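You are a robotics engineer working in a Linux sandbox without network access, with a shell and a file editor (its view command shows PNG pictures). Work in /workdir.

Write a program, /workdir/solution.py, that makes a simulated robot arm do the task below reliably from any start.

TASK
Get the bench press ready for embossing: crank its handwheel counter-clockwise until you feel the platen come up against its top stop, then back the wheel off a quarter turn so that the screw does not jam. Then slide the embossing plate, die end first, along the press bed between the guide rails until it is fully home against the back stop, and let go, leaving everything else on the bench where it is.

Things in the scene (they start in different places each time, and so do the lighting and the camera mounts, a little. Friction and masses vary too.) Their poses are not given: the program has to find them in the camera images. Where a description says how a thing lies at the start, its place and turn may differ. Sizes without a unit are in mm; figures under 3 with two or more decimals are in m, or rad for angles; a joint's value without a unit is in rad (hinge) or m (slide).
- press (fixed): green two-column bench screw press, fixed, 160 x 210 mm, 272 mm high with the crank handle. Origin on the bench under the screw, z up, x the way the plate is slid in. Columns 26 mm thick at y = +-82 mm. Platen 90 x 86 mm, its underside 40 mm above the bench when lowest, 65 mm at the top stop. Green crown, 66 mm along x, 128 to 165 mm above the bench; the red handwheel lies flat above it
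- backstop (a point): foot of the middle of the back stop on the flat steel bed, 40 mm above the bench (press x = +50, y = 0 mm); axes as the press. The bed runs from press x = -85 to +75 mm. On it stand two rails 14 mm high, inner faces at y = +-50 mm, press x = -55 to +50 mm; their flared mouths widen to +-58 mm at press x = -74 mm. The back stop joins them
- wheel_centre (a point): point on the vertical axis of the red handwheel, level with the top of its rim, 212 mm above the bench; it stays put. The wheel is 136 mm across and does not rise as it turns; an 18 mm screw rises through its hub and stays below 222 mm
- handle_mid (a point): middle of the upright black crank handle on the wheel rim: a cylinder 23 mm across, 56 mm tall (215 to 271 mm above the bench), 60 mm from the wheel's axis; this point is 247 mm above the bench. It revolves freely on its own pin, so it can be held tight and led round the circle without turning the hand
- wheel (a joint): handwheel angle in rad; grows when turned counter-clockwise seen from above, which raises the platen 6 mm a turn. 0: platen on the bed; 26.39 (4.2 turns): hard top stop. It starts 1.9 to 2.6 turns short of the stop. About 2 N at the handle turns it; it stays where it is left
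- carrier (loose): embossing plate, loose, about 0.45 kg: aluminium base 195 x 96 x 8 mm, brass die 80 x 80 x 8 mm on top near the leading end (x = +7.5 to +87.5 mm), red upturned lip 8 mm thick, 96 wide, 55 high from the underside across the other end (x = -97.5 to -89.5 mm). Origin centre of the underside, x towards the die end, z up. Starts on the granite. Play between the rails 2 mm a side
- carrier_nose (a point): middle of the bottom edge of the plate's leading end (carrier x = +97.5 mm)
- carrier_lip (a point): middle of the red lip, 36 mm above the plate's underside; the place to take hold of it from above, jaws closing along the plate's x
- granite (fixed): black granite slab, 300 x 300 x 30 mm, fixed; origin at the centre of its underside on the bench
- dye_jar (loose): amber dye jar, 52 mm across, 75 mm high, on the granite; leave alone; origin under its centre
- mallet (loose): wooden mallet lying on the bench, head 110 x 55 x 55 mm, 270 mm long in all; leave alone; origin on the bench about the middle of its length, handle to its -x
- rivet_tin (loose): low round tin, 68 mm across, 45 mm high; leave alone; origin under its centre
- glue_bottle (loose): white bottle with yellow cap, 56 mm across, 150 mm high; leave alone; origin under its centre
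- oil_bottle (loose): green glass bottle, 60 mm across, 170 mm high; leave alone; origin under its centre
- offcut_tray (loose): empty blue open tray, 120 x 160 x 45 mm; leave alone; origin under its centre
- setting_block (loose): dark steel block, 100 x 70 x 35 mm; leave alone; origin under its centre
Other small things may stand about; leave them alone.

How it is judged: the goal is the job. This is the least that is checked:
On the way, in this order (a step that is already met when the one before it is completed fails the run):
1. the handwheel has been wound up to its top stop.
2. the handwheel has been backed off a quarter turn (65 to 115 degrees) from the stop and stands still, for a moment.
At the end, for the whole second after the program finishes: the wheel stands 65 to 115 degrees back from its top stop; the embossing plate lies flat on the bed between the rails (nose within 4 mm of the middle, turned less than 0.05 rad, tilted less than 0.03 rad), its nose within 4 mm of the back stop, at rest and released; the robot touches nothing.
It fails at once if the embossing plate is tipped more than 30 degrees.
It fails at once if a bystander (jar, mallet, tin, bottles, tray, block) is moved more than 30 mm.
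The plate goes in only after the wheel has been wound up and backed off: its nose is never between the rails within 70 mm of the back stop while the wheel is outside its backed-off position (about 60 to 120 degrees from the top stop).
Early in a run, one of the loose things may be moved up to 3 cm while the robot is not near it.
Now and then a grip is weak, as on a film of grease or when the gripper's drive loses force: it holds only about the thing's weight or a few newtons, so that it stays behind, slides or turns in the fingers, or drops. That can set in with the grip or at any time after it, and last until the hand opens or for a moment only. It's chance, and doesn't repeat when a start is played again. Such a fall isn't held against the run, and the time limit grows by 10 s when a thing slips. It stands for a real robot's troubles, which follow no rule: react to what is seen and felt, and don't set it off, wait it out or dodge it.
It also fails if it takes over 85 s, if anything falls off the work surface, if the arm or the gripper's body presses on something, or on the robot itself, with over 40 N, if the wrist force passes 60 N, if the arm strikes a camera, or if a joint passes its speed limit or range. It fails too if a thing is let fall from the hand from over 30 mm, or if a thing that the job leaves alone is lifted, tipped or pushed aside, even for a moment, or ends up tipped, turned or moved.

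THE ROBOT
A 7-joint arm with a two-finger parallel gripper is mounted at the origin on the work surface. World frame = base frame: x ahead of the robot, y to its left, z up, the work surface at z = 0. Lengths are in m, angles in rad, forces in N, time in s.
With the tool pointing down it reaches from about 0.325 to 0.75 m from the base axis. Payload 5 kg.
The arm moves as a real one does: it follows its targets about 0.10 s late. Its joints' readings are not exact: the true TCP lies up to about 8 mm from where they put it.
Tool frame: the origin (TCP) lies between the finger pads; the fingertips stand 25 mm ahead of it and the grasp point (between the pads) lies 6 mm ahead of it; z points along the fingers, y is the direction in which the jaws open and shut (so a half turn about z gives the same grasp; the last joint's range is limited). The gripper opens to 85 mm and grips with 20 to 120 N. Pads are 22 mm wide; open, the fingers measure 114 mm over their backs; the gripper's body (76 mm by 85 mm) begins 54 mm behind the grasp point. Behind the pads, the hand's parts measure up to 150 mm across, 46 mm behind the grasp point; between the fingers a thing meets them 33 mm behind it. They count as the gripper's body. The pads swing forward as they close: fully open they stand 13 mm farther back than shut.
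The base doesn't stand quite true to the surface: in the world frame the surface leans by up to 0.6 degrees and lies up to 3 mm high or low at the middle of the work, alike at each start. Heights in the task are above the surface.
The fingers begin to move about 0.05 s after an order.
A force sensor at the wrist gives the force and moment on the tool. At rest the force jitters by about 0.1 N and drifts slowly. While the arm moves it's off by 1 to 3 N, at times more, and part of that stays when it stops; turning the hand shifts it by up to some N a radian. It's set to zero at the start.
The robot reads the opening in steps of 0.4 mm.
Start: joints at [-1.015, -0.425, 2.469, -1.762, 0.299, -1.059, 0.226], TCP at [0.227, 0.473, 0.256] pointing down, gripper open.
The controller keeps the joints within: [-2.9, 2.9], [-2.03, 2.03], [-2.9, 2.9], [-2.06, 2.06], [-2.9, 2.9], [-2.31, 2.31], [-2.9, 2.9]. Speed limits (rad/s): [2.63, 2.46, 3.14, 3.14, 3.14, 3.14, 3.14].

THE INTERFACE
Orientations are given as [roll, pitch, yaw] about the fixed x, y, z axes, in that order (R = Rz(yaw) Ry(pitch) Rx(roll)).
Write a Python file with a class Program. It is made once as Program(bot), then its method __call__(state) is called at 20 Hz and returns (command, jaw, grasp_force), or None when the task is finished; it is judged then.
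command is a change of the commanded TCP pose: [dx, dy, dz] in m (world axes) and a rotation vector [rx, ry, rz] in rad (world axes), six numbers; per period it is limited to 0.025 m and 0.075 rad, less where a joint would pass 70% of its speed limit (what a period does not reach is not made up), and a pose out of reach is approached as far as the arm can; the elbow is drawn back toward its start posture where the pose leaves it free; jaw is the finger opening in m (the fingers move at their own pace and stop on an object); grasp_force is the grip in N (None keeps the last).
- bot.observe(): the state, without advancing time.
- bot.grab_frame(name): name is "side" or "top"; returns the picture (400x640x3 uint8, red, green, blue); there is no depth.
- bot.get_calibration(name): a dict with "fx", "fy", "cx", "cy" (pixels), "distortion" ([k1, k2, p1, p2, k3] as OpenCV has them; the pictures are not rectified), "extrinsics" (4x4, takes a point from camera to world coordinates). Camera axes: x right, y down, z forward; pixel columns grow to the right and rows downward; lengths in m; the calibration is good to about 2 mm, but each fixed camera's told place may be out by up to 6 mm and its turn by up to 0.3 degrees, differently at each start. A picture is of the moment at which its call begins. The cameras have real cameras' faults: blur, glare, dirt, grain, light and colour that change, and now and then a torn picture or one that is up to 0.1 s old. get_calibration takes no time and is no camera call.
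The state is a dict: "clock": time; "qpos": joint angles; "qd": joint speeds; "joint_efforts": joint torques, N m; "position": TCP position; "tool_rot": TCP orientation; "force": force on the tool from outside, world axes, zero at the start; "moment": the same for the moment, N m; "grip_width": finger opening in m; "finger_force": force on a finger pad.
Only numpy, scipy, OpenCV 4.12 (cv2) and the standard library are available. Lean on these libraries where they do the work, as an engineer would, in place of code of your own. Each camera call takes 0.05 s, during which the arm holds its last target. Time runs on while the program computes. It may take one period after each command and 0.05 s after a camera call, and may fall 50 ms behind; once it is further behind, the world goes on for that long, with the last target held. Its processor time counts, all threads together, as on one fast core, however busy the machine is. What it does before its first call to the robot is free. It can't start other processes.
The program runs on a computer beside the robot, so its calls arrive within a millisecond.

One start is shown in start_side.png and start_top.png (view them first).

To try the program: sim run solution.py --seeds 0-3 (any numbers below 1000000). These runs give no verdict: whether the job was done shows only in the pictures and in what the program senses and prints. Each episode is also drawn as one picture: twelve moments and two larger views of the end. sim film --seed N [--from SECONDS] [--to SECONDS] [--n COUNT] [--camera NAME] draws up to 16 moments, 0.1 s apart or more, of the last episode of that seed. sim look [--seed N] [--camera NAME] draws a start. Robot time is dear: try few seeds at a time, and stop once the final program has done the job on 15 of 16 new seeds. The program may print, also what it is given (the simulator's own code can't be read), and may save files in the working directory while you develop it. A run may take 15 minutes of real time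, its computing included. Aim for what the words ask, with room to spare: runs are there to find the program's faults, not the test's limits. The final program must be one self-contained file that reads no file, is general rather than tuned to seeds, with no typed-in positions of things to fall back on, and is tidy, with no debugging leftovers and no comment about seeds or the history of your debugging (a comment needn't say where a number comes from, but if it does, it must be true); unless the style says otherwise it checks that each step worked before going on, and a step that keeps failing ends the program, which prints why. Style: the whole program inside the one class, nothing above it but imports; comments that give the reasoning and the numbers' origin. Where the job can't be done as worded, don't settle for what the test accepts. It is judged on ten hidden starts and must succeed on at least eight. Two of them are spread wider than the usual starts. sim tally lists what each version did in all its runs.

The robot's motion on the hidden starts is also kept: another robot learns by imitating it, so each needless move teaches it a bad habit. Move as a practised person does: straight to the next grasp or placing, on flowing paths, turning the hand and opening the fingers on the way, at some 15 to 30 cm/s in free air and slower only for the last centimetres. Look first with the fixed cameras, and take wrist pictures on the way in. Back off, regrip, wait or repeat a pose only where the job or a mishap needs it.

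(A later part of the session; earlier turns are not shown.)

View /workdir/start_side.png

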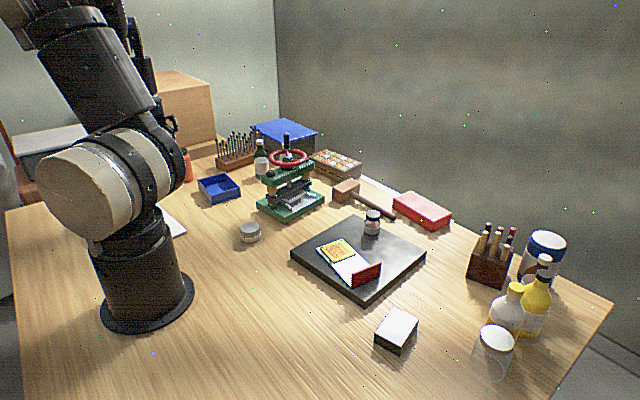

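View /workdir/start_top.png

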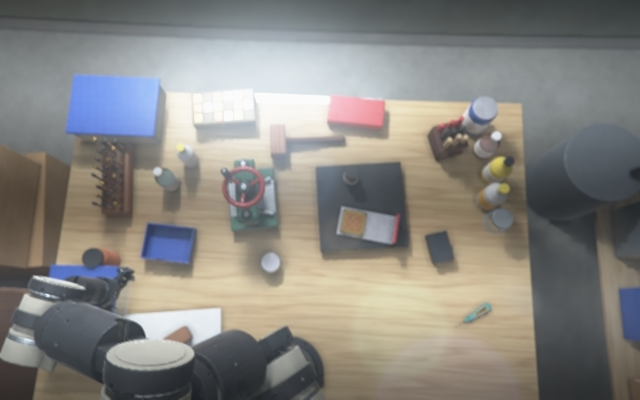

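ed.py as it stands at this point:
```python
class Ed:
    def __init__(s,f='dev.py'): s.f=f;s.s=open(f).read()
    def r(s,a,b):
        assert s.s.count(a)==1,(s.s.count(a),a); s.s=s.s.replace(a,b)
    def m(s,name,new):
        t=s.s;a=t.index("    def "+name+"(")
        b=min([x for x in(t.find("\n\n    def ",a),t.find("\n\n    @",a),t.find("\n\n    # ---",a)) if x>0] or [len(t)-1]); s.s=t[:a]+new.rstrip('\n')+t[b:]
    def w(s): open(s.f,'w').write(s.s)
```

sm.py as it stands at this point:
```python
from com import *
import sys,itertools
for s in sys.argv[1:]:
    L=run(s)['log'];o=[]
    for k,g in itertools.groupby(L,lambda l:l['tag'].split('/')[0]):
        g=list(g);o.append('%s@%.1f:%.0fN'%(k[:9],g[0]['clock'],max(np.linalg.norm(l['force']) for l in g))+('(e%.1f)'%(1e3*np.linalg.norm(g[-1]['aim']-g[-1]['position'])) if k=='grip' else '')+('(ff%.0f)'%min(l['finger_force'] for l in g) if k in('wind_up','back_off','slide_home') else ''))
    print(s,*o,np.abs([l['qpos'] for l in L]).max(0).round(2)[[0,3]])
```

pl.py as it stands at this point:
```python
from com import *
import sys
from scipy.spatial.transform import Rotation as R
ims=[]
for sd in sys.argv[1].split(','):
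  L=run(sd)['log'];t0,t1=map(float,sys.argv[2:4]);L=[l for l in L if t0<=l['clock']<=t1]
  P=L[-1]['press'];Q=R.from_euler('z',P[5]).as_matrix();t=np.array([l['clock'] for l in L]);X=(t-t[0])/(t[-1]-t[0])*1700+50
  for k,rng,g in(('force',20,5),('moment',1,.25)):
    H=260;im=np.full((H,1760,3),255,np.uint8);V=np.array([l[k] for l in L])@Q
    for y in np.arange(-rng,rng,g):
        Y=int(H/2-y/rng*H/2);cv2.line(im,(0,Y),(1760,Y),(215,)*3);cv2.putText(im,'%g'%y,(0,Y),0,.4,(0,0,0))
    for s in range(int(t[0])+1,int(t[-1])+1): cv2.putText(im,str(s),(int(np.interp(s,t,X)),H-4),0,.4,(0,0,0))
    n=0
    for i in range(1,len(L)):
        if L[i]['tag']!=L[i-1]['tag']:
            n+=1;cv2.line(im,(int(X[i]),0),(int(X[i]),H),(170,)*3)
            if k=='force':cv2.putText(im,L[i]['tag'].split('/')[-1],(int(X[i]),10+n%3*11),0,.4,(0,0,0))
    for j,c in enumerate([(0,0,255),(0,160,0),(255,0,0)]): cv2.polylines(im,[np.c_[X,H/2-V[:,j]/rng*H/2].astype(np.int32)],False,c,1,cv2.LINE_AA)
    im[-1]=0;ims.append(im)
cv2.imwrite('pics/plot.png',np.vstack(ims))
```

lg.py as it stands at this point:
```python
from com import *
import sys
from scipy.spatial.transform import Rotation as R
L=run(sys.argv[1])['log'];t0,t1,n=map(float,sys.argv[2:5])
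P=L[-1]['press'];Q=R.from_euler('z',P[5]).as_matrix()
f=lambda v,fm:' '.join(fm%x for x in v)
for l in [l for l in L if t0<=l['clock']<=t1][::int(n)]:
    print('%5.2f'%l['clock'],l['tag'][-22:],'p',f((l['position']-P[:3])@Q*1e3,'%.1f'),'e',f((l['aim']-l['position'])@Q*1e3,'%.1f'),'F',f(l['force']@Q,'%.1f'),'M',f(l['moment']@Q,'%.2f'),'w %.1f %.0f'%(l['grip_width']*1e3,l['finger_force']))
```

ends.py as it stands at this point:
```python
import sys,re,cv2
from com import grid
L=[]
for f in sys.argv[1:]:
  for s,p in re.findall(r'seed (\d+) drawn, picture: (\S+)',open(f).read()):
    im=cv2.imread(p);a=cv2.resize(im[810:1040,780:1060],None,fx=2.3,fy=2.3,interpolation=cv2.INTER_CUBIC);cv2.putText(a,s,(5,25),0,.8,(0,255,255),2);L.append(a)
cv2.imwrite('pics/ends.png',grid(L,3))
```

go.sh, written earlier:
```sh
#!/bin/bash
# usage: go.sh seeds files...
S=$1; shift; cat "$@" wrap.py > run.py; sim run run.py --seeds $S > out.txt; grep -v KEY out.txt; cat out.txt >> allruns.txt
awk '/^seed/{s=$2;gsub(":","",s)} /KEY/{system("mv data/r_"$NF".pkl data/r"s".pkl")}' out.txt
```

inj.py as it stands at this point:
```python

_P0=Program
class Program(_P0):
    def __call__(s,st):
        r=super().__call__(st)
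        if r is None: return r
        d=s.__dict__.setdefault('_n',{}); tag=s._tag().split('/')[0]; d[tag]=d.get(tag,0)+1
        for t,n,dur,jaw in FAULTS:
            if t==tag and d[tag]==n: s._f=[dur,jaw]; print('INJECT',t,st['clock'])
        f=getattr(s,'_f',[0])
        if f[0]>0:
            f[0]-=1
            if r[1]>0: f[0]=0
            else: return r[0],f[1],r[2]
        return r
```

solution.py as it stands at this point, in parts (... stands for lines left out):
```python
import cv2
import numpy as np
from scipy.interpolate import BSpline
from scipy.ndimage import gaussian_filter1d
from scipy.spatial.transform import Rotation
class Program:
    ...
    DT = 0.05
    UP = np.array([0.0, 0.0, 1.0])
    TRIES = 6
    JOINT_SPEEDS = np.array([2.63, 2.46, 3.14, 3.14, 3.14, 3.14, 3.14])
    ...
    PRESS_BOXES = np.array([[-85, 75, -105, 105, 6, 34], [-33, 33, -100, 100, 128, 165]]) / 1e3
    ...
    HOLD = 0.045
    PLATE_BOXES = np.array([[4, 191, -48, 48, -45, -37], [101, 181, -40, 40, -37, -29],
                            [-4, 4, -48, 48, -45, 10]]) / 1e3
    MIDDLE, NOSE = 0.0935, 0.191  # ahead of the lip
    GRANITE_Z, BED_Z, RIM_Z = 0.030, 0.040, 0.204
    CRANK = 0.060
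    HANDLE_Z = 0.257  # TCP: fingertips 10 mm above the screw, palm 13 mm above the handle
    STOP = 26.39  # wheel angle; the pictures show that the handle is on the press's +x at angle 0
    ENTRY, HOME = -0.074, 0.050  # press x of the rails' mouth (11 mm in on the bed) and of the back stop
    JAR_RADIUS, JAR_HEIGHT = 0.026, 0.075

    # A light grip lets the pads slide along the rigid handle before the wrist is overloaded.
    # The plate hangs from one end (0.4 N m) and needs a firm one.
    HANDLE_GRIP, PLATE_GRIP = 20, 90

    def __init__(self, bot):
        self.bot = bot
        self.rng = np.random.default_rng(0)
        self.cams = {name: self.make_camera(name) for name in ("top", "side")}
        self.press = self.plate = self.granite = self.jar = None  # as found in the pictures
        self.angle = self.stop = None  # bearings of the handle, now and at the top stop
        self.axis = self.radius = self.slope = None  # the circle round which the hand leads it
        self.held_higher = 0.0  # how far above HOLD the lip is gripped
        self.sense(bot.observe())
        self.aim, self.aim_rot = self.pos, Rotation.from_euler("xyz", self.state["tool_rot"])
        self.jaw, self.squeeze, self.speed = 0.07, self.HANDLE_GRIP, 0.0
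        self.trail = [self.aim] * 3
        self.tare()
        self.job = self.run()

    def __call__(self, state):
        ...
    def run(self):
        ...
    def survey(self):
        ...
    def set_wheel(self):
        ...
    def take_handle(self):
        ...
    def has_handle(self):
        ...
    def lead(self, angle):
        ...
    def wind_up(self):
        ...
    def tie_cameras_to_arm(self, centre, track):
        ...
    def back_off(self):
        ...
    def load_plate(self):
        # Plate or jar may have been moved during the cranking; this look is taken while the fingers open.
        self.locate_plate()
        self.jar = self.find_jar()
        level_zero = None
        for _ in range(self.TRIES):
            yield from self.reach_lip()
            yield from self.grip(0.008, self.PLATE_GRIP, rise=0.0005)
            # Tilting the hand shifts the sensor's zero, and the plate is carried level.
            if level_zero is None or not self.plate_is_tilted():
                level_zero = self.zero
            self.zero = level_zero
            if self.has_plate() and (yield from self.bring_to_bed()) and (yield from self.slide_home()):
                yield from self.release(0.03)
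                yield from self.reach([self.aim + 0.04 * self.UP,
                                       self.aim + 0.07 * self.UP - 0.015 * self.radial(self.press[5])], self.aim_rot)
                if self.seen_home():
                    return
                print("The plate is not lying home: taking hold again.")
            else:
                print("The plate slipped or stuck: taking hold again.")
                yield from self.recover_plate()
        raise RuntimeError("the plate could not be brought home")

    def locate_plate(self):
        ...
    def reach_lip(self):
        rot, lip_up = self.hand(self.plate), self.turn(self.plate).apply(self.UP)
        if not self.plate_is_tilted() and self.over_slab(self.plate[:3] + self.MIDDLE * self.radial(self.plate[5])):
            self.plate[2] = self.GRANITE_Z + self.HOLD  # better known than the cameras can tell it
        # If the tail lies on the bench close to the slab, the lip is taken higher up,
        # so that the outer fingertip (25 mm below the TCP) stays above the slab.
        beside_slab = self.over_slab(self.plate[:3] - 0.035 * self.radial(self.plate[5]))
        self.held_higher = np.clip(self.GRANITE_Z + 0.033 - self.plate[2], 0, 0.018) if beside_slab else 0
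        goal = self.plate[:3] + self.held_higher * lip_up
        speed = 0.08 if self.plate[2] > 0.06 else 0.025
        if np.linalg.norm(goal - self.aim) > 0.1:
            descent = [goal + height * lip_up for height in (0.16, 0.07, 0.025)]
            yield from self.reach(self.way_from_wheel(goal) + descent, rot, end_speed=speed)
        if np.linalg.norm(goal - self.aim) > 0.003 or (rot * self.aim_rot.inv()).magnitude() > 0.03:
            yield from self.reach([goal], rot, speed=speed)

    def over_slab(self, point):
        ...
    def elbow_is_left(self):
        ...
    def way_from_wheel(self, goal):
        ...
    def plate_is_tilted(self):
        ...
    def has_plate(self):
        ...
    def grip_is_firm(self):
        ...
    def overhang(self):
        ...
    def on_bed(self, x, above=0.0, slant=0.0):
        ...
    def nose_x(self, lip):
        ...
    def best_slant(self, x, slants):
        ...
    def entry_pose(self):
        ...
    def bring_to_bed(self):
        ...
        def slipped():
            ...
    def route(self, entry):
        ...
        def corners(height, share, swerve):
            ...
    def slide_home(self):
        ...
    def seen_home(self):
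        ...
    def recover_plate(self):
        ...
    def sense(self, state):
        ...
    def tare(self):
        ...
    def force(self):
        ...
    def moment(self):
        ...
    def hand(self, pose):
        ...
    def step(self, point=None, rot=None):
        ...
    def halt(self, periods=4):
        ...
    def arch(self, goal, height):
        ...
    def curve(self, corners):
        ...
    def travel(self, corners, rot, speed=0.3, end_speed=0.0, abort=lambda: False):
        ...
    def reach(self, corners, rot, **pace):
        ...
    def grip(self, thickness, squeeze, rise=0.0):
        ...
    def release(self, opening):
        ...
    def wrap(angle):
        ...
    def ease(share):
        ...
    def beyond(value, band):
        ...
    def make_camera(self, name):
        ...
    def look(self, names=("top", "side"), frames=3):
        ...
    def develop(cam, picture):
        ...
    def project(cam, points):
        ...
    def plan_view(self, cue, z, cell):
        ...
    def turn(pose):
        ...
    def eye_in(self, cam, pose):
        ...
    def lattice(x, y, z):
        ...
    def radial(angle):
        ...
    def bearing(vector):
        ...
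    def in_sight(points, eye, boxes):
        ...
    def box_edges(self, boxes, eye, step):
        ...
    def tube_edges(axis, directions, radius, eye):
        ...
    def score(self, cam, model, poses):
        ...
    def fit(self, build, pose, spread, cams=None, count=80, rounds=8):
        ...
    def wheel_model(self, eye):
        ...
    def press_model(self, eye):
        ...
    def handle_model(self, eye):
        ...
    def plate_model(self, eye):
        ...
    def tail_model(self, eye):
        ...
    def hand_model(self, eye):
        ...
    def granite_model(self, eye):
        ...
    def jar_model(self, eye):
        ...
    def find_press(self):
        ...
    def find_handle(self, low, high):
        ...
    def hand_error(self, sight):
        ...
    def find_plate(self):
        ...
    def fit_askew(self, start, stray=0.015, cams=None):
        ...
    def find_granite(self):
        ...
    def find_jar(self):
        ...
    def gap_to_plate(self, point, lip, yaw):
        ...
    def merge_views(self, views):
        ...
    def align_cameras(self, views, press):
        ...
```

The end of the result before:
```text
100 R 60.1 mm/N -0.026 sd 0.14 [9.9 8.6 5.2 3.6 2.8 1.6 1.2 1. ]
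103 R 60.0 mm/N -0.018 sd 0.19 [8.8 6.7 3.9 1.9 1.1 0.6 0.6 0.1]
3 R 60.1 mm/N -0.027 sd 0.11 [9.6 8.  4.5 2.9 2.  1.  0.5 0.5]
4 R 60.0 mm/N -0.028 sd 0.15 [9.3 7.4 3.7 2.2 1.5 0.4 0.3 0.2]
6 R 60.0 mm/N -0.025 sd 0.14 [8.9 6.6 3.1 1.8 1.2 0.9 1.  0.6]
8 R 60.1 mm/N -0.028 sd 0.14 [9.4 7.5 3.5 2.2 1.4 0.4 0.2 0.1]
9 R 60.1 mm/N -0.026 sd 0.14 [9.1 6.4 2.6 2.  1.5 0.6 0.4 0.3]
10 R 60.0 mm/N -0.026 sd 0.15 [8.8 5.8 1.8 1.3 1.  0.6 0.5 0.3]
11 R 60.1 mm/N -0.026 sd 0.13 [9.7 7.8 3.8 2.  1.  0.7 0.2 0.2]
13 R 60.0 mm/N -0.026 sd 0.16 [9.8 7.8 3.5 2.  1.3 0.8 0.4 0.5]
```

```bash
cd /workdir; export OMP_NUM_THREADS=1; python3 - <<'E'
from ed import Ed
e=Ed()
e.m('lead','''    def lead(self, turn):
        """One period of leading the handle round by that angle, giving way to the load on it.

        The held handle is as stiff as about 8 N/mm sideways and 50 N/mm upright; with the arm's
        lag an upright gain of 0.03 mm/N a period oscillates, so about a quarter of that is used.
        """
        self.track_axis()
        self.ease_grip()
        out = self.radial(self.bearing(self.pos - self.axis))
        chord = self.CRANK * (self.radial(self.angle + turn) - self.radial(self.angle))
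        upward = self.force[2]
        self.angle += turn
        self.radius += 2e-5 * (self.force @ out)
        self.slope += 0.015 * upward * chord  # the circle leans a little in the arm's measure
        self.axis[2] += 0.7e-5 * upward + self.slope @ chord
        return self.step(self.axis + self.radius * self.radial(self.angle) + 0.3e-5 * upward * self.UP)

    def track_axis(self):
        """Kalman filter on the wheel's axis, which is 60 mm from the hand wherever that is.

        In logged runs this held to 0.2 mm once the hand's flex of 0.026 mm/N was taken out.
        """
        arm = (self.pos + 2.6e-5 * self.force - self.axis)[:2]
        out = arm / np.linalg.norm(arm)
        gain = self.axis_cov @ out / (out @ self.axis_cov @ out + 0.0006 ** 2)
        shift = gain * (np.linalg.norm(arm) - self.CRANK)
        self.axis_cov += 0.0001 ** 2 * np.eye(2) - np.outer(gain, out @ self.axis_cov)
        self.axis[:2] += shift
        self.angle -= shift @ self.radial(self.angle + np.pi / 2)[:2] / self.CRANK  # so the target does not jump

    def ease_grip(self):
        """Hold the handle with some 15 N, so that the pads slide on it before the wrist is overloaded.

        The pads give about 50 N/mm. If their force fades the fingers close on, and so show a lost handle.
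        """
        pinch = self.state["finger_force"]
        change = 6e-6 * (pinch - 15) if pinch > 4 else -0.003
        self.jaw = max(self.jaw, self.state["grip_width"] - 0.0004) + change
''')
a=e.s.index("            track.append(");b=e.s.index("            strained =");e.s=e.s[:a]+e.s[b:]
e.r('''        rate, track = 0, []
        first, centre, limit = self.angle, self.axis[:2], self.stop + 2 * np.pi
''','''        rate, gripped_axis, limit = 0, self.axis.copy(), self.stop + 2 * np.pi
''')
e.r("self.tie_cameras_to_arm(centre, np.array(track))","self.tie_cameras_to_arm(gripped_axis)")
e.r("yield self.lead(reached)","yield self.lead(reached - self.angle)")
e.r("self.lead(self.angle + rate * self.DT)","self.lead(rate * self.DT)")
e.r("self.lead(start + share * (end - start))","self.lead(start + share * (end - start) - self.angle)")
e.r('''            strained = np.linalg.norm(self.force) > 28 and rate > 0.8
            rate = min(rate + (-2 if strained else 1.6) * self.DT, self.crank_rate())
''','''            rate = min(rate + 1.6 * self.DT, self.crank_rate())
''')
e.m('tie_cameras_to_arm','''    def tie_cameras_to_arm(self, gripped_axis):
        """Take the wheel's axis, in the arm's own measure, as the press's place.

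        If it has moved far along the pads since the grip, that is only the handle sliding in them.
        """
        pads = self.aim_rot.apply([1, 0, 0])
        axis = self.axis - self.beyond((self.axis - gripped_axis) @ pads, 0.004) * pads
        print("felt", (self.axis - gripped_axis) @ pads * 1e3, (axis - self.press[:3]) * 1e3)  #DBG
        self.align_cameras([self.press] * 2, np.r_[axis[:2], self.press[2:]])
''')
e.r("        self.radius, self.slope = self.CRANK, np.zeros(3)\n","        self.axis_cov = 0.006 ** 2 * np.eye(2)  # the closing fingers may have nudged the wheel\n        self.radius, self.slope = self.CRANK, np.zeros(3)\n")
e.r("self.axis = self.radius = self.slope = None","self.axis = self.axis_cov = self.radius = self.slope = None")
e.r('''    # A light grip lets the pads slide along the rigid handle before the wrist is overloaded.
    # The plate hangs from one end (0.4 N m) and needs a firm one.
''','''    # The handle needs only the lightest grip; the plate hangs from one end (0.4 N m) and needs a firm one.
''')
e.r("self.jaw = 0.062","self.jaw = 0.07")
e.r("def grip(self, thickness, squeeze, rise=0.0):","def grip(self, thickness, doubt, squeeze, rise=0.0):")
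e.r('"""Close on a thing. If one finger arrives first, the opening tells how far off centre the hand is."""','''"""Close on a thing, slowly from where a finger might meet it if it is off centre by doubt.

        If one finger does arrive first, the opening tells how far the hand has to shift.
        """''')
e.r("thickness + 0.024)","thickness + 2 * doubt)");e.r("self.grip(0.023, ","self.grip(0.023, 0.016, ");e.r("self.grip(0.008, ","self.grip(0.008, 0.01, ")
# paths
e.r('''            descent = [goal + height * lip_up for height in (0.16, 0.07, 0.025)]
''','''            descent = [self.away_from_base(goal + 0.16 * lip_up, 0.5), goal + 0.075 * lip_up, goal + 0.05 * lip_up,
                       goal + 0.025 * lip_up]
''')
e.r("np.hypot(goal[0] - 0.42, goal[1]) > 0.335:","(np.hypot(goal[0] - 0.42, goal[1]) > 0.335 or goal[0] < 0.39):")
e.r("onward = [np.r_[(0.75 * goal + 0.25 * over)[:2], over[2]]]","onward = [self.away_from_base(np.r_[(over + share * (goal - over))[:2], over[2]], 0.52)\n                      for share in (0.45, 0.8)]")
e.r("    def elbow_is_left",'''    @staticmethod
    def away_from_base(point, radius):
        """The point, moved out to at least that radius: closer in, at height, the shoulder has to whip round."""
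        return np.r_[point[:2] * max(1, radius / np.linalg.norm(point[:2])), point[2]]

    def elbow_is_left''')
e.r("        return [first, first + 0.3 * (last - first), first + 0.8 * (last - first), last, (last + goal) / 2, goal]","        radius = min(np.linalg.norm(last - first) / 4 + np.linalg.norm(last[:2]), 0.52)\n        across = [self.away_from_base(first + share * (last - first), radius) for share in (0.3, 0.75)]\n        return [first, *across, last, (last + goal) / 2, goal]")
e.r('''            throttle = np.clip(1 - 2 * (busiest - 0.33), 0.4, min(throttle + 0.05, 1))
''','''            folded = self.state["qpos"][3] < -1.9 and self.speed > 0.1  # at the elbow's limit the others race
            throttle = np.clip(1 - 2 * (busiest - 0.33), 0.4, np.clip(throttle + (-0.1 if folded else 0.05), 0.4, 1))
''')
e.w()
E
python3 kin7.py; ./go.sh 103 dev.py; ./go.sh 100 dev.py; python3 sm.py 103 100; python3 pl.py 103,100 4 25;  python3 lg.py 100 4.8 8.4 5
```

View /workdir/pics/plot.png

```text
13 189
[[ 0.48  0.03  0.45 -0.5   0.28  0.    0.26  0.01  0.74  0.04  0.29  0.    0.12  0.    0.53]
 [ 0.48  0.03  0.35 -0.43  0.28  0.    0.24  0.01  0.76  0.05  0.27  0.    0.11  0.    0.52]
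 [ 0.46  0.08  0.53 -0.37  0.21  0.    0.21  0.01  0.73  0.02  0.35  0.    0.1   0.    0.52]
 [ 0.46  0.1   0.62 -0.41  0.24  0.    0.21  0.01  0.7   0.02  0.38  0.    0.11  0.    0.52]
 [ 0.47  0.12  0.57 -0.37  0.21  0.    0.25  0.01  1.52  0.8   0.37  0.    0.09  0.    0.52]
 [ 0.46  0.13  0.33 -0.38  0.21  0.    0.24  0.01  1.13  0.14  0.26  0.    0.1   0.    0.52]
 [ 0.47  0.14  0.34 -0.38  0.3   0.    0.27  0.01  1.67  7.94  0.21  0.    0.11  0.    0.53]
 [ 0.47  0.15  0.38 -0.45  0.23  0.    0.27  0.01  0.92  0.34  0.25  0.    0.1   0.    0.52]
 [ 0.47  0.17  0.46 -0.36  0.29  0.    0.31  0.    1.14  0.45  0.12  0.    0.15  0.    0.58]
 [ 0.47  0.19  0.43 -0.24  0.28  0.    0.32  0.02  0.34  0.    0.73  4.66  0.18  4.64 -1.69]
 [ 0.47  0.19  0.47 -0.26  0.24  0.    0.32  0.01  0.35  0.    0.86 29.35  0.93 30.84 -1.71]
 [ 0.45  0.2   0.33 -0.38  0.26  0.    0.29  0.    0.96  0.25  0.18  0.    0.12  0.    0.54]
 [ 0.64  0.27  0.52 -0.31  0.71  2.54  0.28  0.01  0.39  0.01  0.23  0.    0.05  0.   -0.97]]
seed 103: ran (38.56 s, 0.11 s of it while the program computed)
  peaks (forces smoothed over 0.04 s; joint_speed as a share of its limit): {'wrist_N': 29.91, 'joint_speed': 0.51}
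  printed:
    survey 1.452 0.984 1.712
    hand [-5.245  3.839  0.   ] 1.058
    axis0 [  1.187  -9.385 258.342]
    stop -0.296 13.646
    Top stop felt (14 N), -0 deg from where expected.
    felt 0.216 [  1.579  -9.215 255.282]
    plate [ 0.449 -0.462  0.072  0.     0.     1.681] [ 0.608 -9.425 -3.156] 1.356
    route 0.02 0.026
    touch 3.494 0.0
    home [-143.723   -1.1     88.148] 2.723 0.0
    Back stop felt (12 N), -3 mm from where expected.
    seen [ 2.651 -2.121  0.   ] 0.833
    Done: the wheel is backed off and the plate is home.
    CHECK wheel back 89.204 1.483
seed 103 drawn, picture: /workdir/pics/film_50_103.png
1 run
seed 100: ran (33.87 s, 0.22 s of it while the program computed)
  peaks (forces smoothed over 0.04 s; joint_speed as a share of its limit): {'wrist_N': 32.0, 'joint_speed': 0.32}
  printed:
    survey 1.407 1.004 1.505
    hand [ 1.252 -0.826 -0.   ] 1.13
    axis0 [-10.054 -12.505 255.606]
    The handle slipped or stuck: taking hold again.
    refound 4.754 0.897
    hand [ 0.844 -0.536 -0.   ] 1.124
    axis0 [  6.158  11.576 257.741]
    stop 0.308 14.256
    Top stop felt (14 N), +0 deg from where expected.
    felt 0.642 [  6.742  11.297 257.464]
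    plate [ 0.562 -0.287  0.07   0.     0.     1.756] [ 6.088 12.495 -4.925] 1.278
    route 0.0 0.073
    touch 2.348 0.0
    home [-137.069    0.163   87.591] -3.931 0.0
    Back stop felt (8 N), +4 mm from where expected.
    seen [-6.509  1.506  0.   ] 0.977
    Done: the wheel is backed off and the plate is home.
    CHECK wheel back 89.711 1.268
seed 100 drawn, picture: /workdir/pics/film_51_100.png
1 run
103 take_hand@0.0:6N wind_up@5.1:32N(ff11) back_off@23.1:24N(ff13) @24.7:5N reach_lip@24.7:15N grip@29.6:5N(e1.4) bring_to_@30.4:7N slide_hom@33.3:12N(ff88) release@36.0:13N reach@36.2:2N @37.1:0N [2.06 2.06]
100 take_hand@0.0:25N release@5.1:1N reach@5.3:2N take_hand@6.2:13N wind_up@9.1:33N(ff11) back_off@18.8:24N(ff12) @20.4:11N reach_lip@20.5:13N grip@24.5:2N(e1.2) bring_to_@25.3:6N slide_hom@28.2:8N(ff88) release@31.4:13N reach@31.6:2N @32.4:1N [2.89 1.99]
 4.82 take_handle/grip p -65.8 -33.4 255.6 e 0.1 -0.3 0.0 F 0.8 1.2 0.2 M 0.02 -0.01 -0.02 w 28.0 0
 5.07 release p -65.0 -34.2 255.9 e -0.7 0.5 -0.3 F 0.6 1.3 -0.1 M -0.01 -0.01 -0.01 w 7.9 0
 5.32 reach/travel p -65.4 -33.7 255.9 e -0.3 -0.0 0.5 F 0.5 1.1 0.3 M 0.02 0.01 -0.01 w 29.2 0
 5.57 reach/travel p -66.8 -33.0 262.8 e 1.0 -0.7 22.9 F 0.3 1.1 -0.7 M 0.01 -0.01 -0.00 w 32.9 0
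 5.82 reach/travel p -65.8 -34.1 305.7 e 0.1 0.3 19.5 F 0.4 0.8 1.1 M 0.01 -0.01 -0.01 w 32.9 0
 6.07 reach/travel p -65.6 -34.0 337.3 e -0.2 0.3 6.6 F 0.6 1.0 0.9 M 0.01 -0.01 -0.01 w 32.9 0
 6.62 ke_handle/reach/travel p -65.5 -33.5 345.4 e -1.2 4.3 -3.4 F 0.4 1.2 0.9 M 0.01 -0.01 -0.00 w 38.9 0
 6.87 ke_handle/reach/travel p -70.9 -20.6 339.6 e 0.7 8.4 2.2 F 1.4 1.1 0.3 M 0.02 -0.00 -0.02 w 69.9 0
 7.12 ke_handle/reach/travel p -68.3 -10.1 337.9 e -2.4 0.2 -24.5 F 0.7 0.9 0.4 M 0.02 0.01 0.00 w 69.9 0
 7.37 ke_handle/reach/travel p -71.2 -10.0 297.2 e 0.5 0.2 -15.2 F 0.2 0.4 -0.8 M 0.01 0.00 -0.01 w 69.9 0
 7.67 ke_handle/reach/travel p -70.1 -10.0 272.0 e -0.2 1.0 -11.3 F 0.0 1.3 0.1 M -0.01 -0.02 -0.00 w 69.9 0
 7.92 take_handle/grip/halt p -70.4 -8.9 257.3 e 0.1 -0.1 -0.3 F 0.3 0.8 0.0 M 0.01 -0.01 0.00 w 69.9 0
 8.17 take_handle/grip p -69.9 -8.9 257.4 e -0.4 -0.0 -0.4 F 0.4 1.1 0.3 M 0.01 -0.01 -0.01 w 52.0 0
```

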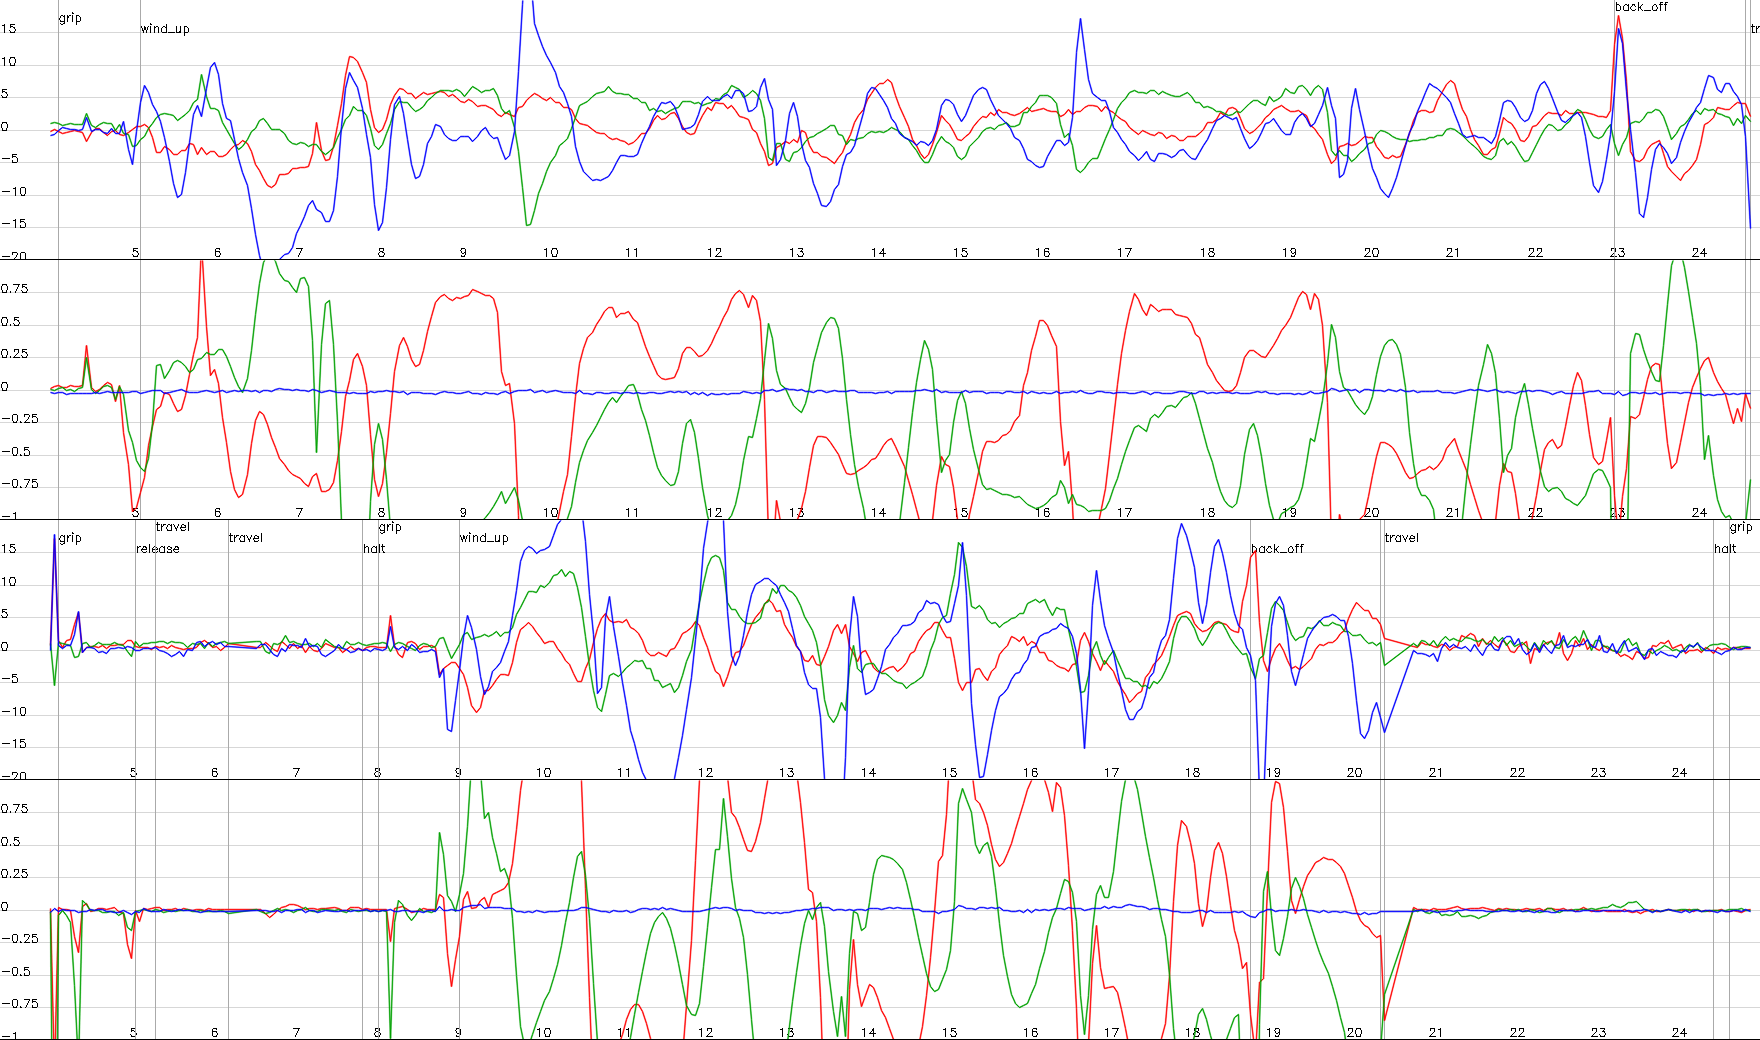

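```bash
cd /workdir; export OMP_NUM_THREADS=1; python3 - <<'E'
from ed import Ed
e=Ed()
e.m('grip','''    def grip(self, thickness, squeeze, rise=0.0):
        """Close on a thing by feel. If one finger arrives first, the opening tells how far off centre the hand is."""
        self.squeeze = self.HANDLE_GRIP
        yield from self.halt(2)
        for _ in range(10):  # a fingertip resting on something would spoil the zero
            if self.state["force"][2] > 4:
                yield self.step(self.aim + 0.001 * self.UP)
        self.tare()
        jaws = self.aim_rot.apply([0, 1, 0])
        centred = False
        while self.jaw > thickness - 0.002:
            push, slack = self.force @ jaws, self.state["grip_width"] - thickness
            # A push on a pad, about 0.17 m below the sensor, also shows in the moment; the arm's sway does not.
            felt = abs(push) > 1 and np.sign(push) * self.moment @ np.cross(jaws, self.UP) > 0.12
            if felt and not centred and slack > 0.003:
                centred, self.jaw = True, self.state["grip_width"]
                for _ in range(4):
                    yield self.step(self.aim + np.sign(push) * slack / 8 * jaws)
            self.jaw -= 0.0035 if self.jaw > thickness + 0.004 else 0.002
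            # The arm settles its last mm slowly; it must not do so once the pads have bitten.
            yield self.step(np.r_[self.aim[:2], self.pos[2]] if 0.002 < slack < 0.007 else None)
        self.squeeze, self.jaw = squeeze, 0.0
        for _ in range(3):  # the pads swing forward as they bite: give way to that
            yield self.step(self.aim + 2e-5 * (self.force @ jaws) * jaws + (rise + 6e-6 * self.force[2]) * self.UP)
''')
e.r("self.grip(0.023, 0.016, ","self.grip(0.023, ");e.r("self.grip(0.008, 0.01, ","self.grip(0.008, ")
e.r("        if np.linalg.norm(goal - self.aim) > 0.003 or","        self.jaw = 0.032\n        if np.linalg.norm(goal - self.aim) > 0.003 or")
e.r('''        if self.elbow_is_left() and (np.hypot(goal[0] - 0.42, goal[1]) > 0.335 or goal[0] < 0.39):
''','''        too_far = np.hypot(goal[0] - 0.42, goal[1]) > 0.335
        too_near = goal[0] < 0.39 or self.on_bed(self.ENTRY)[0] < 0.44  # there the elbow is at its limit as well
        if self.elbow_is_left() and (too_far or too_near):
''')
e.s=e.s.replace("HANDLE_GRIP","LIGHT_GRIP").replace("PLATE_GRIP","FIRM_GRIP")
e.w()
E
python3 kin7.py; ./go.sh 100 dev.py; ./go.sh 5 dev.py; python3 sm.py 100 5; echo "FAULTS=[('wind_up',60,12,.05)]" > f.py; sed -i 's/if r\[1\]>0: f/if r[1]>0.03: f/' inj.py; ./go.sh 15 dev.py inj.py f.py; python3 sm.py 15
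```

```text
11 194
[[ 0.48  0.03  0.45 -0.5   0.28  0.    0.26  0.01  0.74  0.04  0.29  0.    0.12  0.    0.53]
 [ 0.48  0.03  0.35 -0.43  0.28  0.    0.24  0.01  0.76  0.05  0.27  0.    0.11  0.    0.52]
 [ 0.46  0.08  0.53 -0.37  0.21  0.    0.21  0.01  0.73  0.02  0.35  0.    0.1   0.    0.52]
 [ 0.46  0.1   0.62 -0.41  0.24  0.    0.21  0.01  0.7   0.02  0.38  0.    0.11  0.    0.52]
 [ 0.47  0.12  0.57 -0.37  0.21  0.    0.25  0.01  1.52  0.8   0.37  0.    0.09  0.    0.52]
 [ 0.46  0.13  0.33 -0.38  0.21  0.    0.24  0.01  1.13  0.14  0.26  0.    0.1   0.    0.52]
 [ 0.47  0.14  0.34 -0.38  0.3   0.    0.27  0.01  1.67  7.94  0.21  0.    0.11  0.    0.53]
 [ 0.47  0.15  0.38 -0.45  0.23  0.    0.27  0.01  0.92  0.34  0.25  0.    0.1   0.    0.52]
 [ 0.47  0.17  0.46 -0.36  0.29  0.    0.31  0.    1.14  0.45  0.12  0.    0.15  0.    0.58]
 [ 0.45  0.2   0.33 -0.38  0.26  0.    0.29  0.    0.96  0.25  0.18  0.    0.12  0.    0.54]
 [ 0.64  0.27  0.52 -0.31  0.71  2.54  0.28  0.01  0.39  0.01  0.23  0.    0.05  0.   -0.97]]
seed 100: ran (29.38 s, 0.13 s of it while the program computed)
  peaks (forces smoothed over 0.04 s; joint_speed as a share of its limit): {'wrist_N': 33.03, 'joint_speed': 0.32}
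  printed:
    survey 1.407 1.004 1.505
    hand [ 1.252 -0.826 -0.   ] 1.127
    axis0 [ -1.224   0.869 257.12 ]
    stop 0.231 12.665
    Top stop felt (13 N), +0 deg from where expected.
    felt 5.85 [  9.301   9.55  255.817]
    plate [ 0.565 -0.289  0.069  0.     0.     1.762] [ 9.236 11.278 -6.113] 1.287
    route 0.0 0.073
    touch 2.389 0.0
    home [-135.917    0.07    87.65 ] -5.083 0.0
    Back stop felt (8 N), +5 mm from where expected.
    seen [-6.973  2.505  0.   ] 1.001
    Done: the wheel is backed off and the plate is home.
    CHECK wheel back 89.711 1.299
seed 100 drawn, picture: /workdir/pics/film_52_100.png
1 run
seed 5: ran (31.02 s, 0.07 s of it while the program computed)
  peaks (forces smoothed over 0.04 s; joint_speed as a share of its limit): {'wrist_N': 28.74, 'joint_speed': 0.5}
  printed:
    survey 1.371 1.08 1.731
    hand [ 1.276 -0.788 -0.   ] 1.154
    axis0 [ -1.267   0.803 257.137]
    stop 0.619 13.941
    Top stop felt (14 N), +1 deg from where expected.
    felt -0.119 [ -0.316   2.569 256.985]
    plate [ 0.371 -0.353  0.071  0.     0.     1.307] [ 2.392  2.151 -4.371] 1.218
    route 0.0 0.042
    touch 4.482 0.0
    home [-142.069   -1.946   89.867] 1.069 0.0
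    Back stop felt (7 N), -1 mm from where expected.
    seen [-4.076 -0.505  0.   ] 0.979
    Done: the wheel is backed off and the plate is home.
    CHECK wheel back 89.407 1.699
seed 5 drawn, picture: /workdir/pics/film_53_5.png
1 run
100 take_hand@0.0:6N wind_up@4.8:35N(ff12) back_off@14.4:23N(ff13) @16.0:10N reach_lip@16.0:12N grip@20.1:3N(e0.7) bring_to_@20.8:6N slide_hom@23.6:8N(ff88) release@26.9:15N reach@27.1:2N @27.9:1N [2.89 1.98]
5 take_hand@0.0:7N wind_up@4.7:29N(ff12) back_off@12.5:21N(ff12) @14.1:21N reach_lip@14.2:23N grip@20.5:2N(e0.8) bring_to_@21.2:6N slide_hom@25.8:7N(ff89) release@28.6:11N reach@28.8:3N @29.6:1N [2.22 2.06]
seed 15: ran (32.24 s, 0.14 s of it while the program computed)
  peaks (forces smoothed over 0.04 s; joint_speed as a share of its limit): {'wrist_N': 30.37, 'joint_speed': 0.36}
  printed:
    survey 1.404 1.106 1.801
    hand [ 0.406 -0.293 -0.   ] 1.197
    axis0 [ -0.374   0.336 257.055]
    INJECT wind_up 7.842
    The handle slipped or stuck: taking hold again.
    refound 4.95 0.967
    hand [-0.406  0.291  0.   ] 1.197
    axis0 [  0.47   -0.203 257.79 ]
    stop -0.321 11.764
    Top stop felt (12 N), -0 deg from where expected.
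    felt -0.767 [  0.321   0.907 256.743]
    plate [ 0.51  -0.257  0.071  0.     0.     1.962] [ 1.488 -0.366 -4.494] 1.36
    route 0.02 0.028
    touch 4.637 0.0
    home [-138.645    0.008   89.844] -2.355 -0.0
    Back stop felt (7 N), +2 mm from where expected.
    seen [-0.963  0.394  0.   ] 1.022
    Done: the wheel is backed off and the plate is home.
    CHECK wheel back 90.23 1.778
seed 15 drawn, picture: /workdir/pics/film_54_15.png
1 run
15 take_hand@0.0:7N wind_up@4.9:27N(ff12) release@7.9:2N reach@8.1:2N take_hand@9.0:14N wind_up@11.5:30N(ff12) back_off@18.1:22N(ff12) @19.7:16N reach_lip@19.7:20N grip@23.6:2N(e1.0) bring_to_@24.3:5N slide_hom@26.7:8N(ff88) release@29.8:13N reach@30.0:2N @30.8:1N [2.87 1.86]
```

```bash
cd /workdir; export OMP_NUM_THREADS=1; python3 - <<'E'
from ed import Ed
e=Ed()
e.r("abs(push) > 1 and","abs(push) > 0.4 and");e.r("and self.speed > 0.1  #","and self.speed > 0.16  #")
e.r("also shows in the moment; the arm's sway does not.","shows in force and moment together.")
e.w()
E
python3 kin7.py | head -1; grep -v '#DBG' dev.py > solution.py; awk 'length>120{print FNR}' solution.py; sim run solution.py --seeds 200-207 | tee fin1.txt | grep -v drawn; sim tally | tail -1; python3 ends.py fin1.txt
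```

View /workdir/pics/ends.png

```text
11 194
seed 200: ran (30.91 s, 0.21 s of it while the program computed)
  peaks (forces smoothed over 0.04 s; joint_speed as a share of its limit): {'wrist_N': 31.05, 'joint_speed': 0.49}
  printed:
    Top stop felt (13 N), +1 deg from where expected.
    Back stop felt (9 N), -1 mm from where expected.
    Done: the wheel is backed off and the plate is home.
seed 201: ran (26.79 s, 0.14 s of it while the program computed)
  peaks (forces smoothed over 0.04 s; joint_speed as a share of its limit): {'wrist_N': 28.47, 'joint_speed': 0.31}
  printed:
    Top stop felt (13 N), +0 deg from where expected.
    Back stop felt (7 N), +1 mm from where expected.
    Done: the wheel is backed off and the plate is home.
seed 202: ran (30.12 s, 0.12 s of it while the program computed)
  peaks (forces smoothed over 0.04 s; joint_speed as a share of its limit): {'wrist_N': 28.22, 'joint_speed': 0.5}
  printed:
    Top stop felt (13 N), +0 deg from where expected.
    Back stop felt (18 N), -3 mm from where expected.
    Done: the wheel is backed off and the plate is home.
seed 203: ran (28.31 s, 0.11 s of it while the program computed)
  peaks (forces smoothed over 0.04 s; joint_speed as a share of its limit): {'wrist_N': 28.3, 'joint_speed': 0.3}
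  printed:
    Top stop felt (14 N), +0 deg from where expected.
    Back stop felt (8 N), +2 mm from where expected.
    Done: the wheel is backed off and the plate is home.
seed 204: ran (27.71 s, 0.16 s of it while the program computed)
  peaks (forces smoothed over 0.04 s; joint_speed as a share of its limit): {'wrist_N': 28.81, 'joint_speed': 0.25}
  printed:
    Top stop felt (13 N), +0 deg from where expected.
    Back stop felt (8 N), +3 mm from where expected.
    Done: the wheel is backed off and the plate is home.
seed 205: ran (29.28 s, 0.18 s of it while the program computed)
  peaks (forces smoothed over 0.04 s; joint_speed as a share of its limit): {'wrist_N': 28.8, 'joint_speed': 0.53}
  printed:
    Top stop felt (13 N), +1 deg from where expected.
    Back stop felt (9 N), -1 mm from where expected.
    Done: the wheel is backed off and the plate is home.
seed 206: ran (28.57 s, 0.22 s of it while the program computed)
  peaks (forces smoothed over 0.04 s; joint_speed as a share of its limit): {'wrist_N': 31.28, 'joint_speed': 0.35}
  printed:
    Top stop felt (13 N), +1 deg from where expected.
    Back stop felt (7 N), +1 mm from where expected.
    Done: the wheel is backed off and the plate is home.
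seed 207: ran (27.22 s, 0.38 s of it while the program computed)
  peaks (forces smoothed over 0.04 s; joint_speed as a share of its limit): {'wrist_N': 26.19, 'joint_speed': 0.33}
  printed:
    Top stop felt (14 N), -0 deg from where expected.
    Back stop felt (12 N), -1 mm from where expected.
    Done: the wheel is backed off and the plate is home.
8 run
version 25, solution.py as it stands: 8 runs, on seeds 200-207; peak wrist force 31 N, highest fall 0 mm, largest shift of a thing to be left alone 0 mm
```

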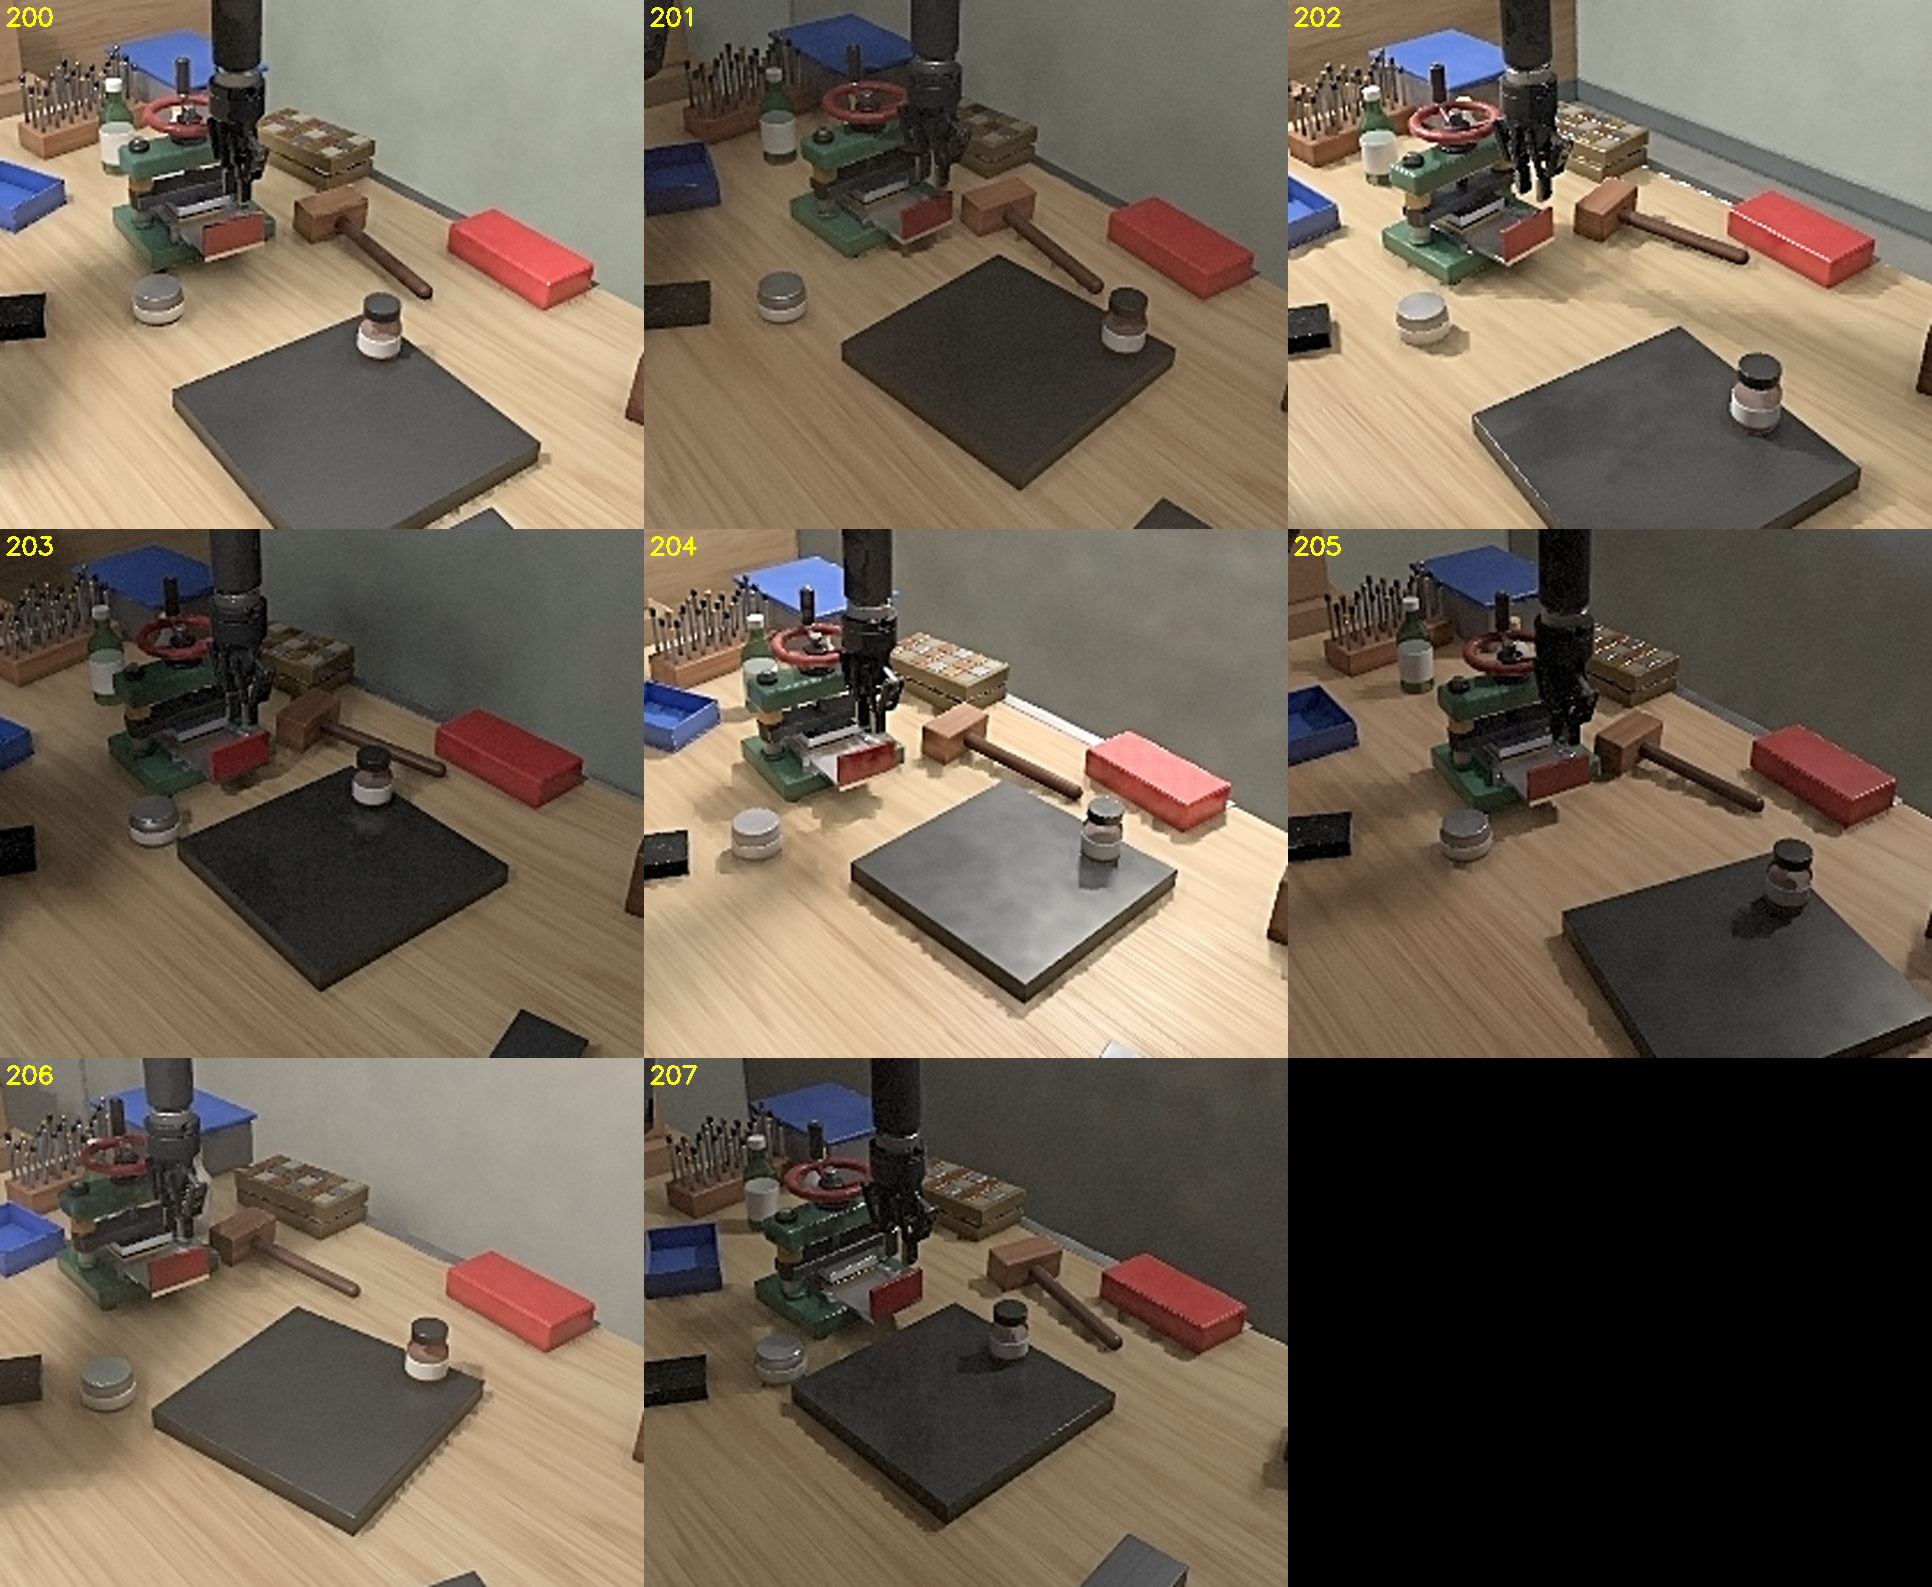

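```bash
cd /workdir; sim run solution.py --seeds 208-215 | tee fin2.txt | grep -v drawn; sim tally | tail -3; python3 ends.py fin2.txt
```

```text
seed 208: ran (30.16 s, 0.16 s of it while the program computed)
  peaks (forces smoothed over 0.04 s; joint_speed as a share of its limit): {'wrist_N': 28.51, 'joint_speed': 0.49}
  printed:
    Top stop felt (13 N), -1 deg from where expected.
    Back stop felt (7 N), -4 mm from where expected.
    Done: the wheel is backed off and the plate is home.
seed 209: ran (29.2 s, 0.1 s of it while the program computed)
  peaks (forces smoothed over 0.04 s; joint_speed as a share of its limit): {'wrist_N': 26.51, 'joint_speed': 0.57}
  printed:
    Top stop felt (13 N), +0 deg from where expected.
    Back stop felt (9 N), -1 mm from where expected.
    Done: the wheel is backed off and the plate is home.
seed 210: ran (29.93 s, 0.13 s of it while the program computed)
  peaks (forces smoothed over 0.04 s; joint_speed as a share of its limit): {'wrist_N': 29.4, 'joint_speed': 0.55}
  printed:
    Top stop felt (13 N), -0 deg from where expected.
    Back stop felt (9 N), -2 mm from where expected.
    Done: the wheel is backed off and the plate is home.
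seed 211: ran (29.69 s, 0.09 s of it while the program computed)
  peaks (forces smoothed over 0.04 s; joint_speed as a share of its limit): {'wrist_N': 30.08, 'joint_speed': 0.59}
  printed:
    Top stop felt (13 N), +1 deg from where expected.
    Back stop felt (9 N), -1 mm from where expected.
    Done: the wheel is backed off and the plate is home.
seed 212: ran (27.96 s, 0.21 s of it while the program computed)
  peaks (forces smoothed over 0.04 s; joint_speed as a share of its limit): {'wrist_N': 27.87, 'joint_speed': 0.36}
  printed:
    Top stop felt (11 N), +1 deg from where expected.
    Back stop felt (8 N), +1 mm from where expected.
    Done: the wheel is backed off and the plate is home.
seed 213: ran (29.73 s, 0.13 s of it while the program computed)
  peaks (forces smoothed over 0.04 s; joint_speed as a share of its limit): {'wrist_N': 29.43, 'joint_speed': 0.34}
  printed:
    Top stop felt (14 N), -1 deg from where expected.
    The plate slipped or stuck: taking hold again.
    Back stop felt (7 N), +1 mm from where expected.
    Done: the wheel is backed off and the plate is home.
seed 214: ran (27.89 s, 0.24 s of it while the program computed)
  peaks (forces smoothed over 0.04 s; joint_speed as a share of its limit): {'wrist_N': 33.96, 'joint_speed': 0.31}
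  printed:
    Top stop felt (13 N), -1 deg from where expected.
    Back stop felt (12 N), +1 mm from where expected.
    Done: the wheel is backed off and the plate is home.
seed 215: ran (29.5 s, 0.15 s of it while the program computed)
  peaks (forces smoothed over 0.04 s; joint_speed as a share of its limit): {'wrist_N': 29.26, 'joint_speed': 0.48}
  printed:
    Top stop felt (13 N), +0 deg from where expected.
    Back stop felt (15 N), -2 mm from where expected.
    Done: the wheel is backed off and the plate is home.
8 run
version 23, run.py: 2 runs, on seeds 5,100; peak wrist force 33 N, highest fall 0 mm, largest shift of a thing to be left alone 0 mm
version 24, run.py: 1 runs, on seeds 15; peak wrist force 30 N, highest fall 0 mm, largest shift of a thing to be left alone 0 mm
version 25, solution.py as it stands: 16 runs, on seeds 200-215; peak wrist force 34 N, highest fall 0 mm, largest shift of a thing to be left alone 0 mm
```

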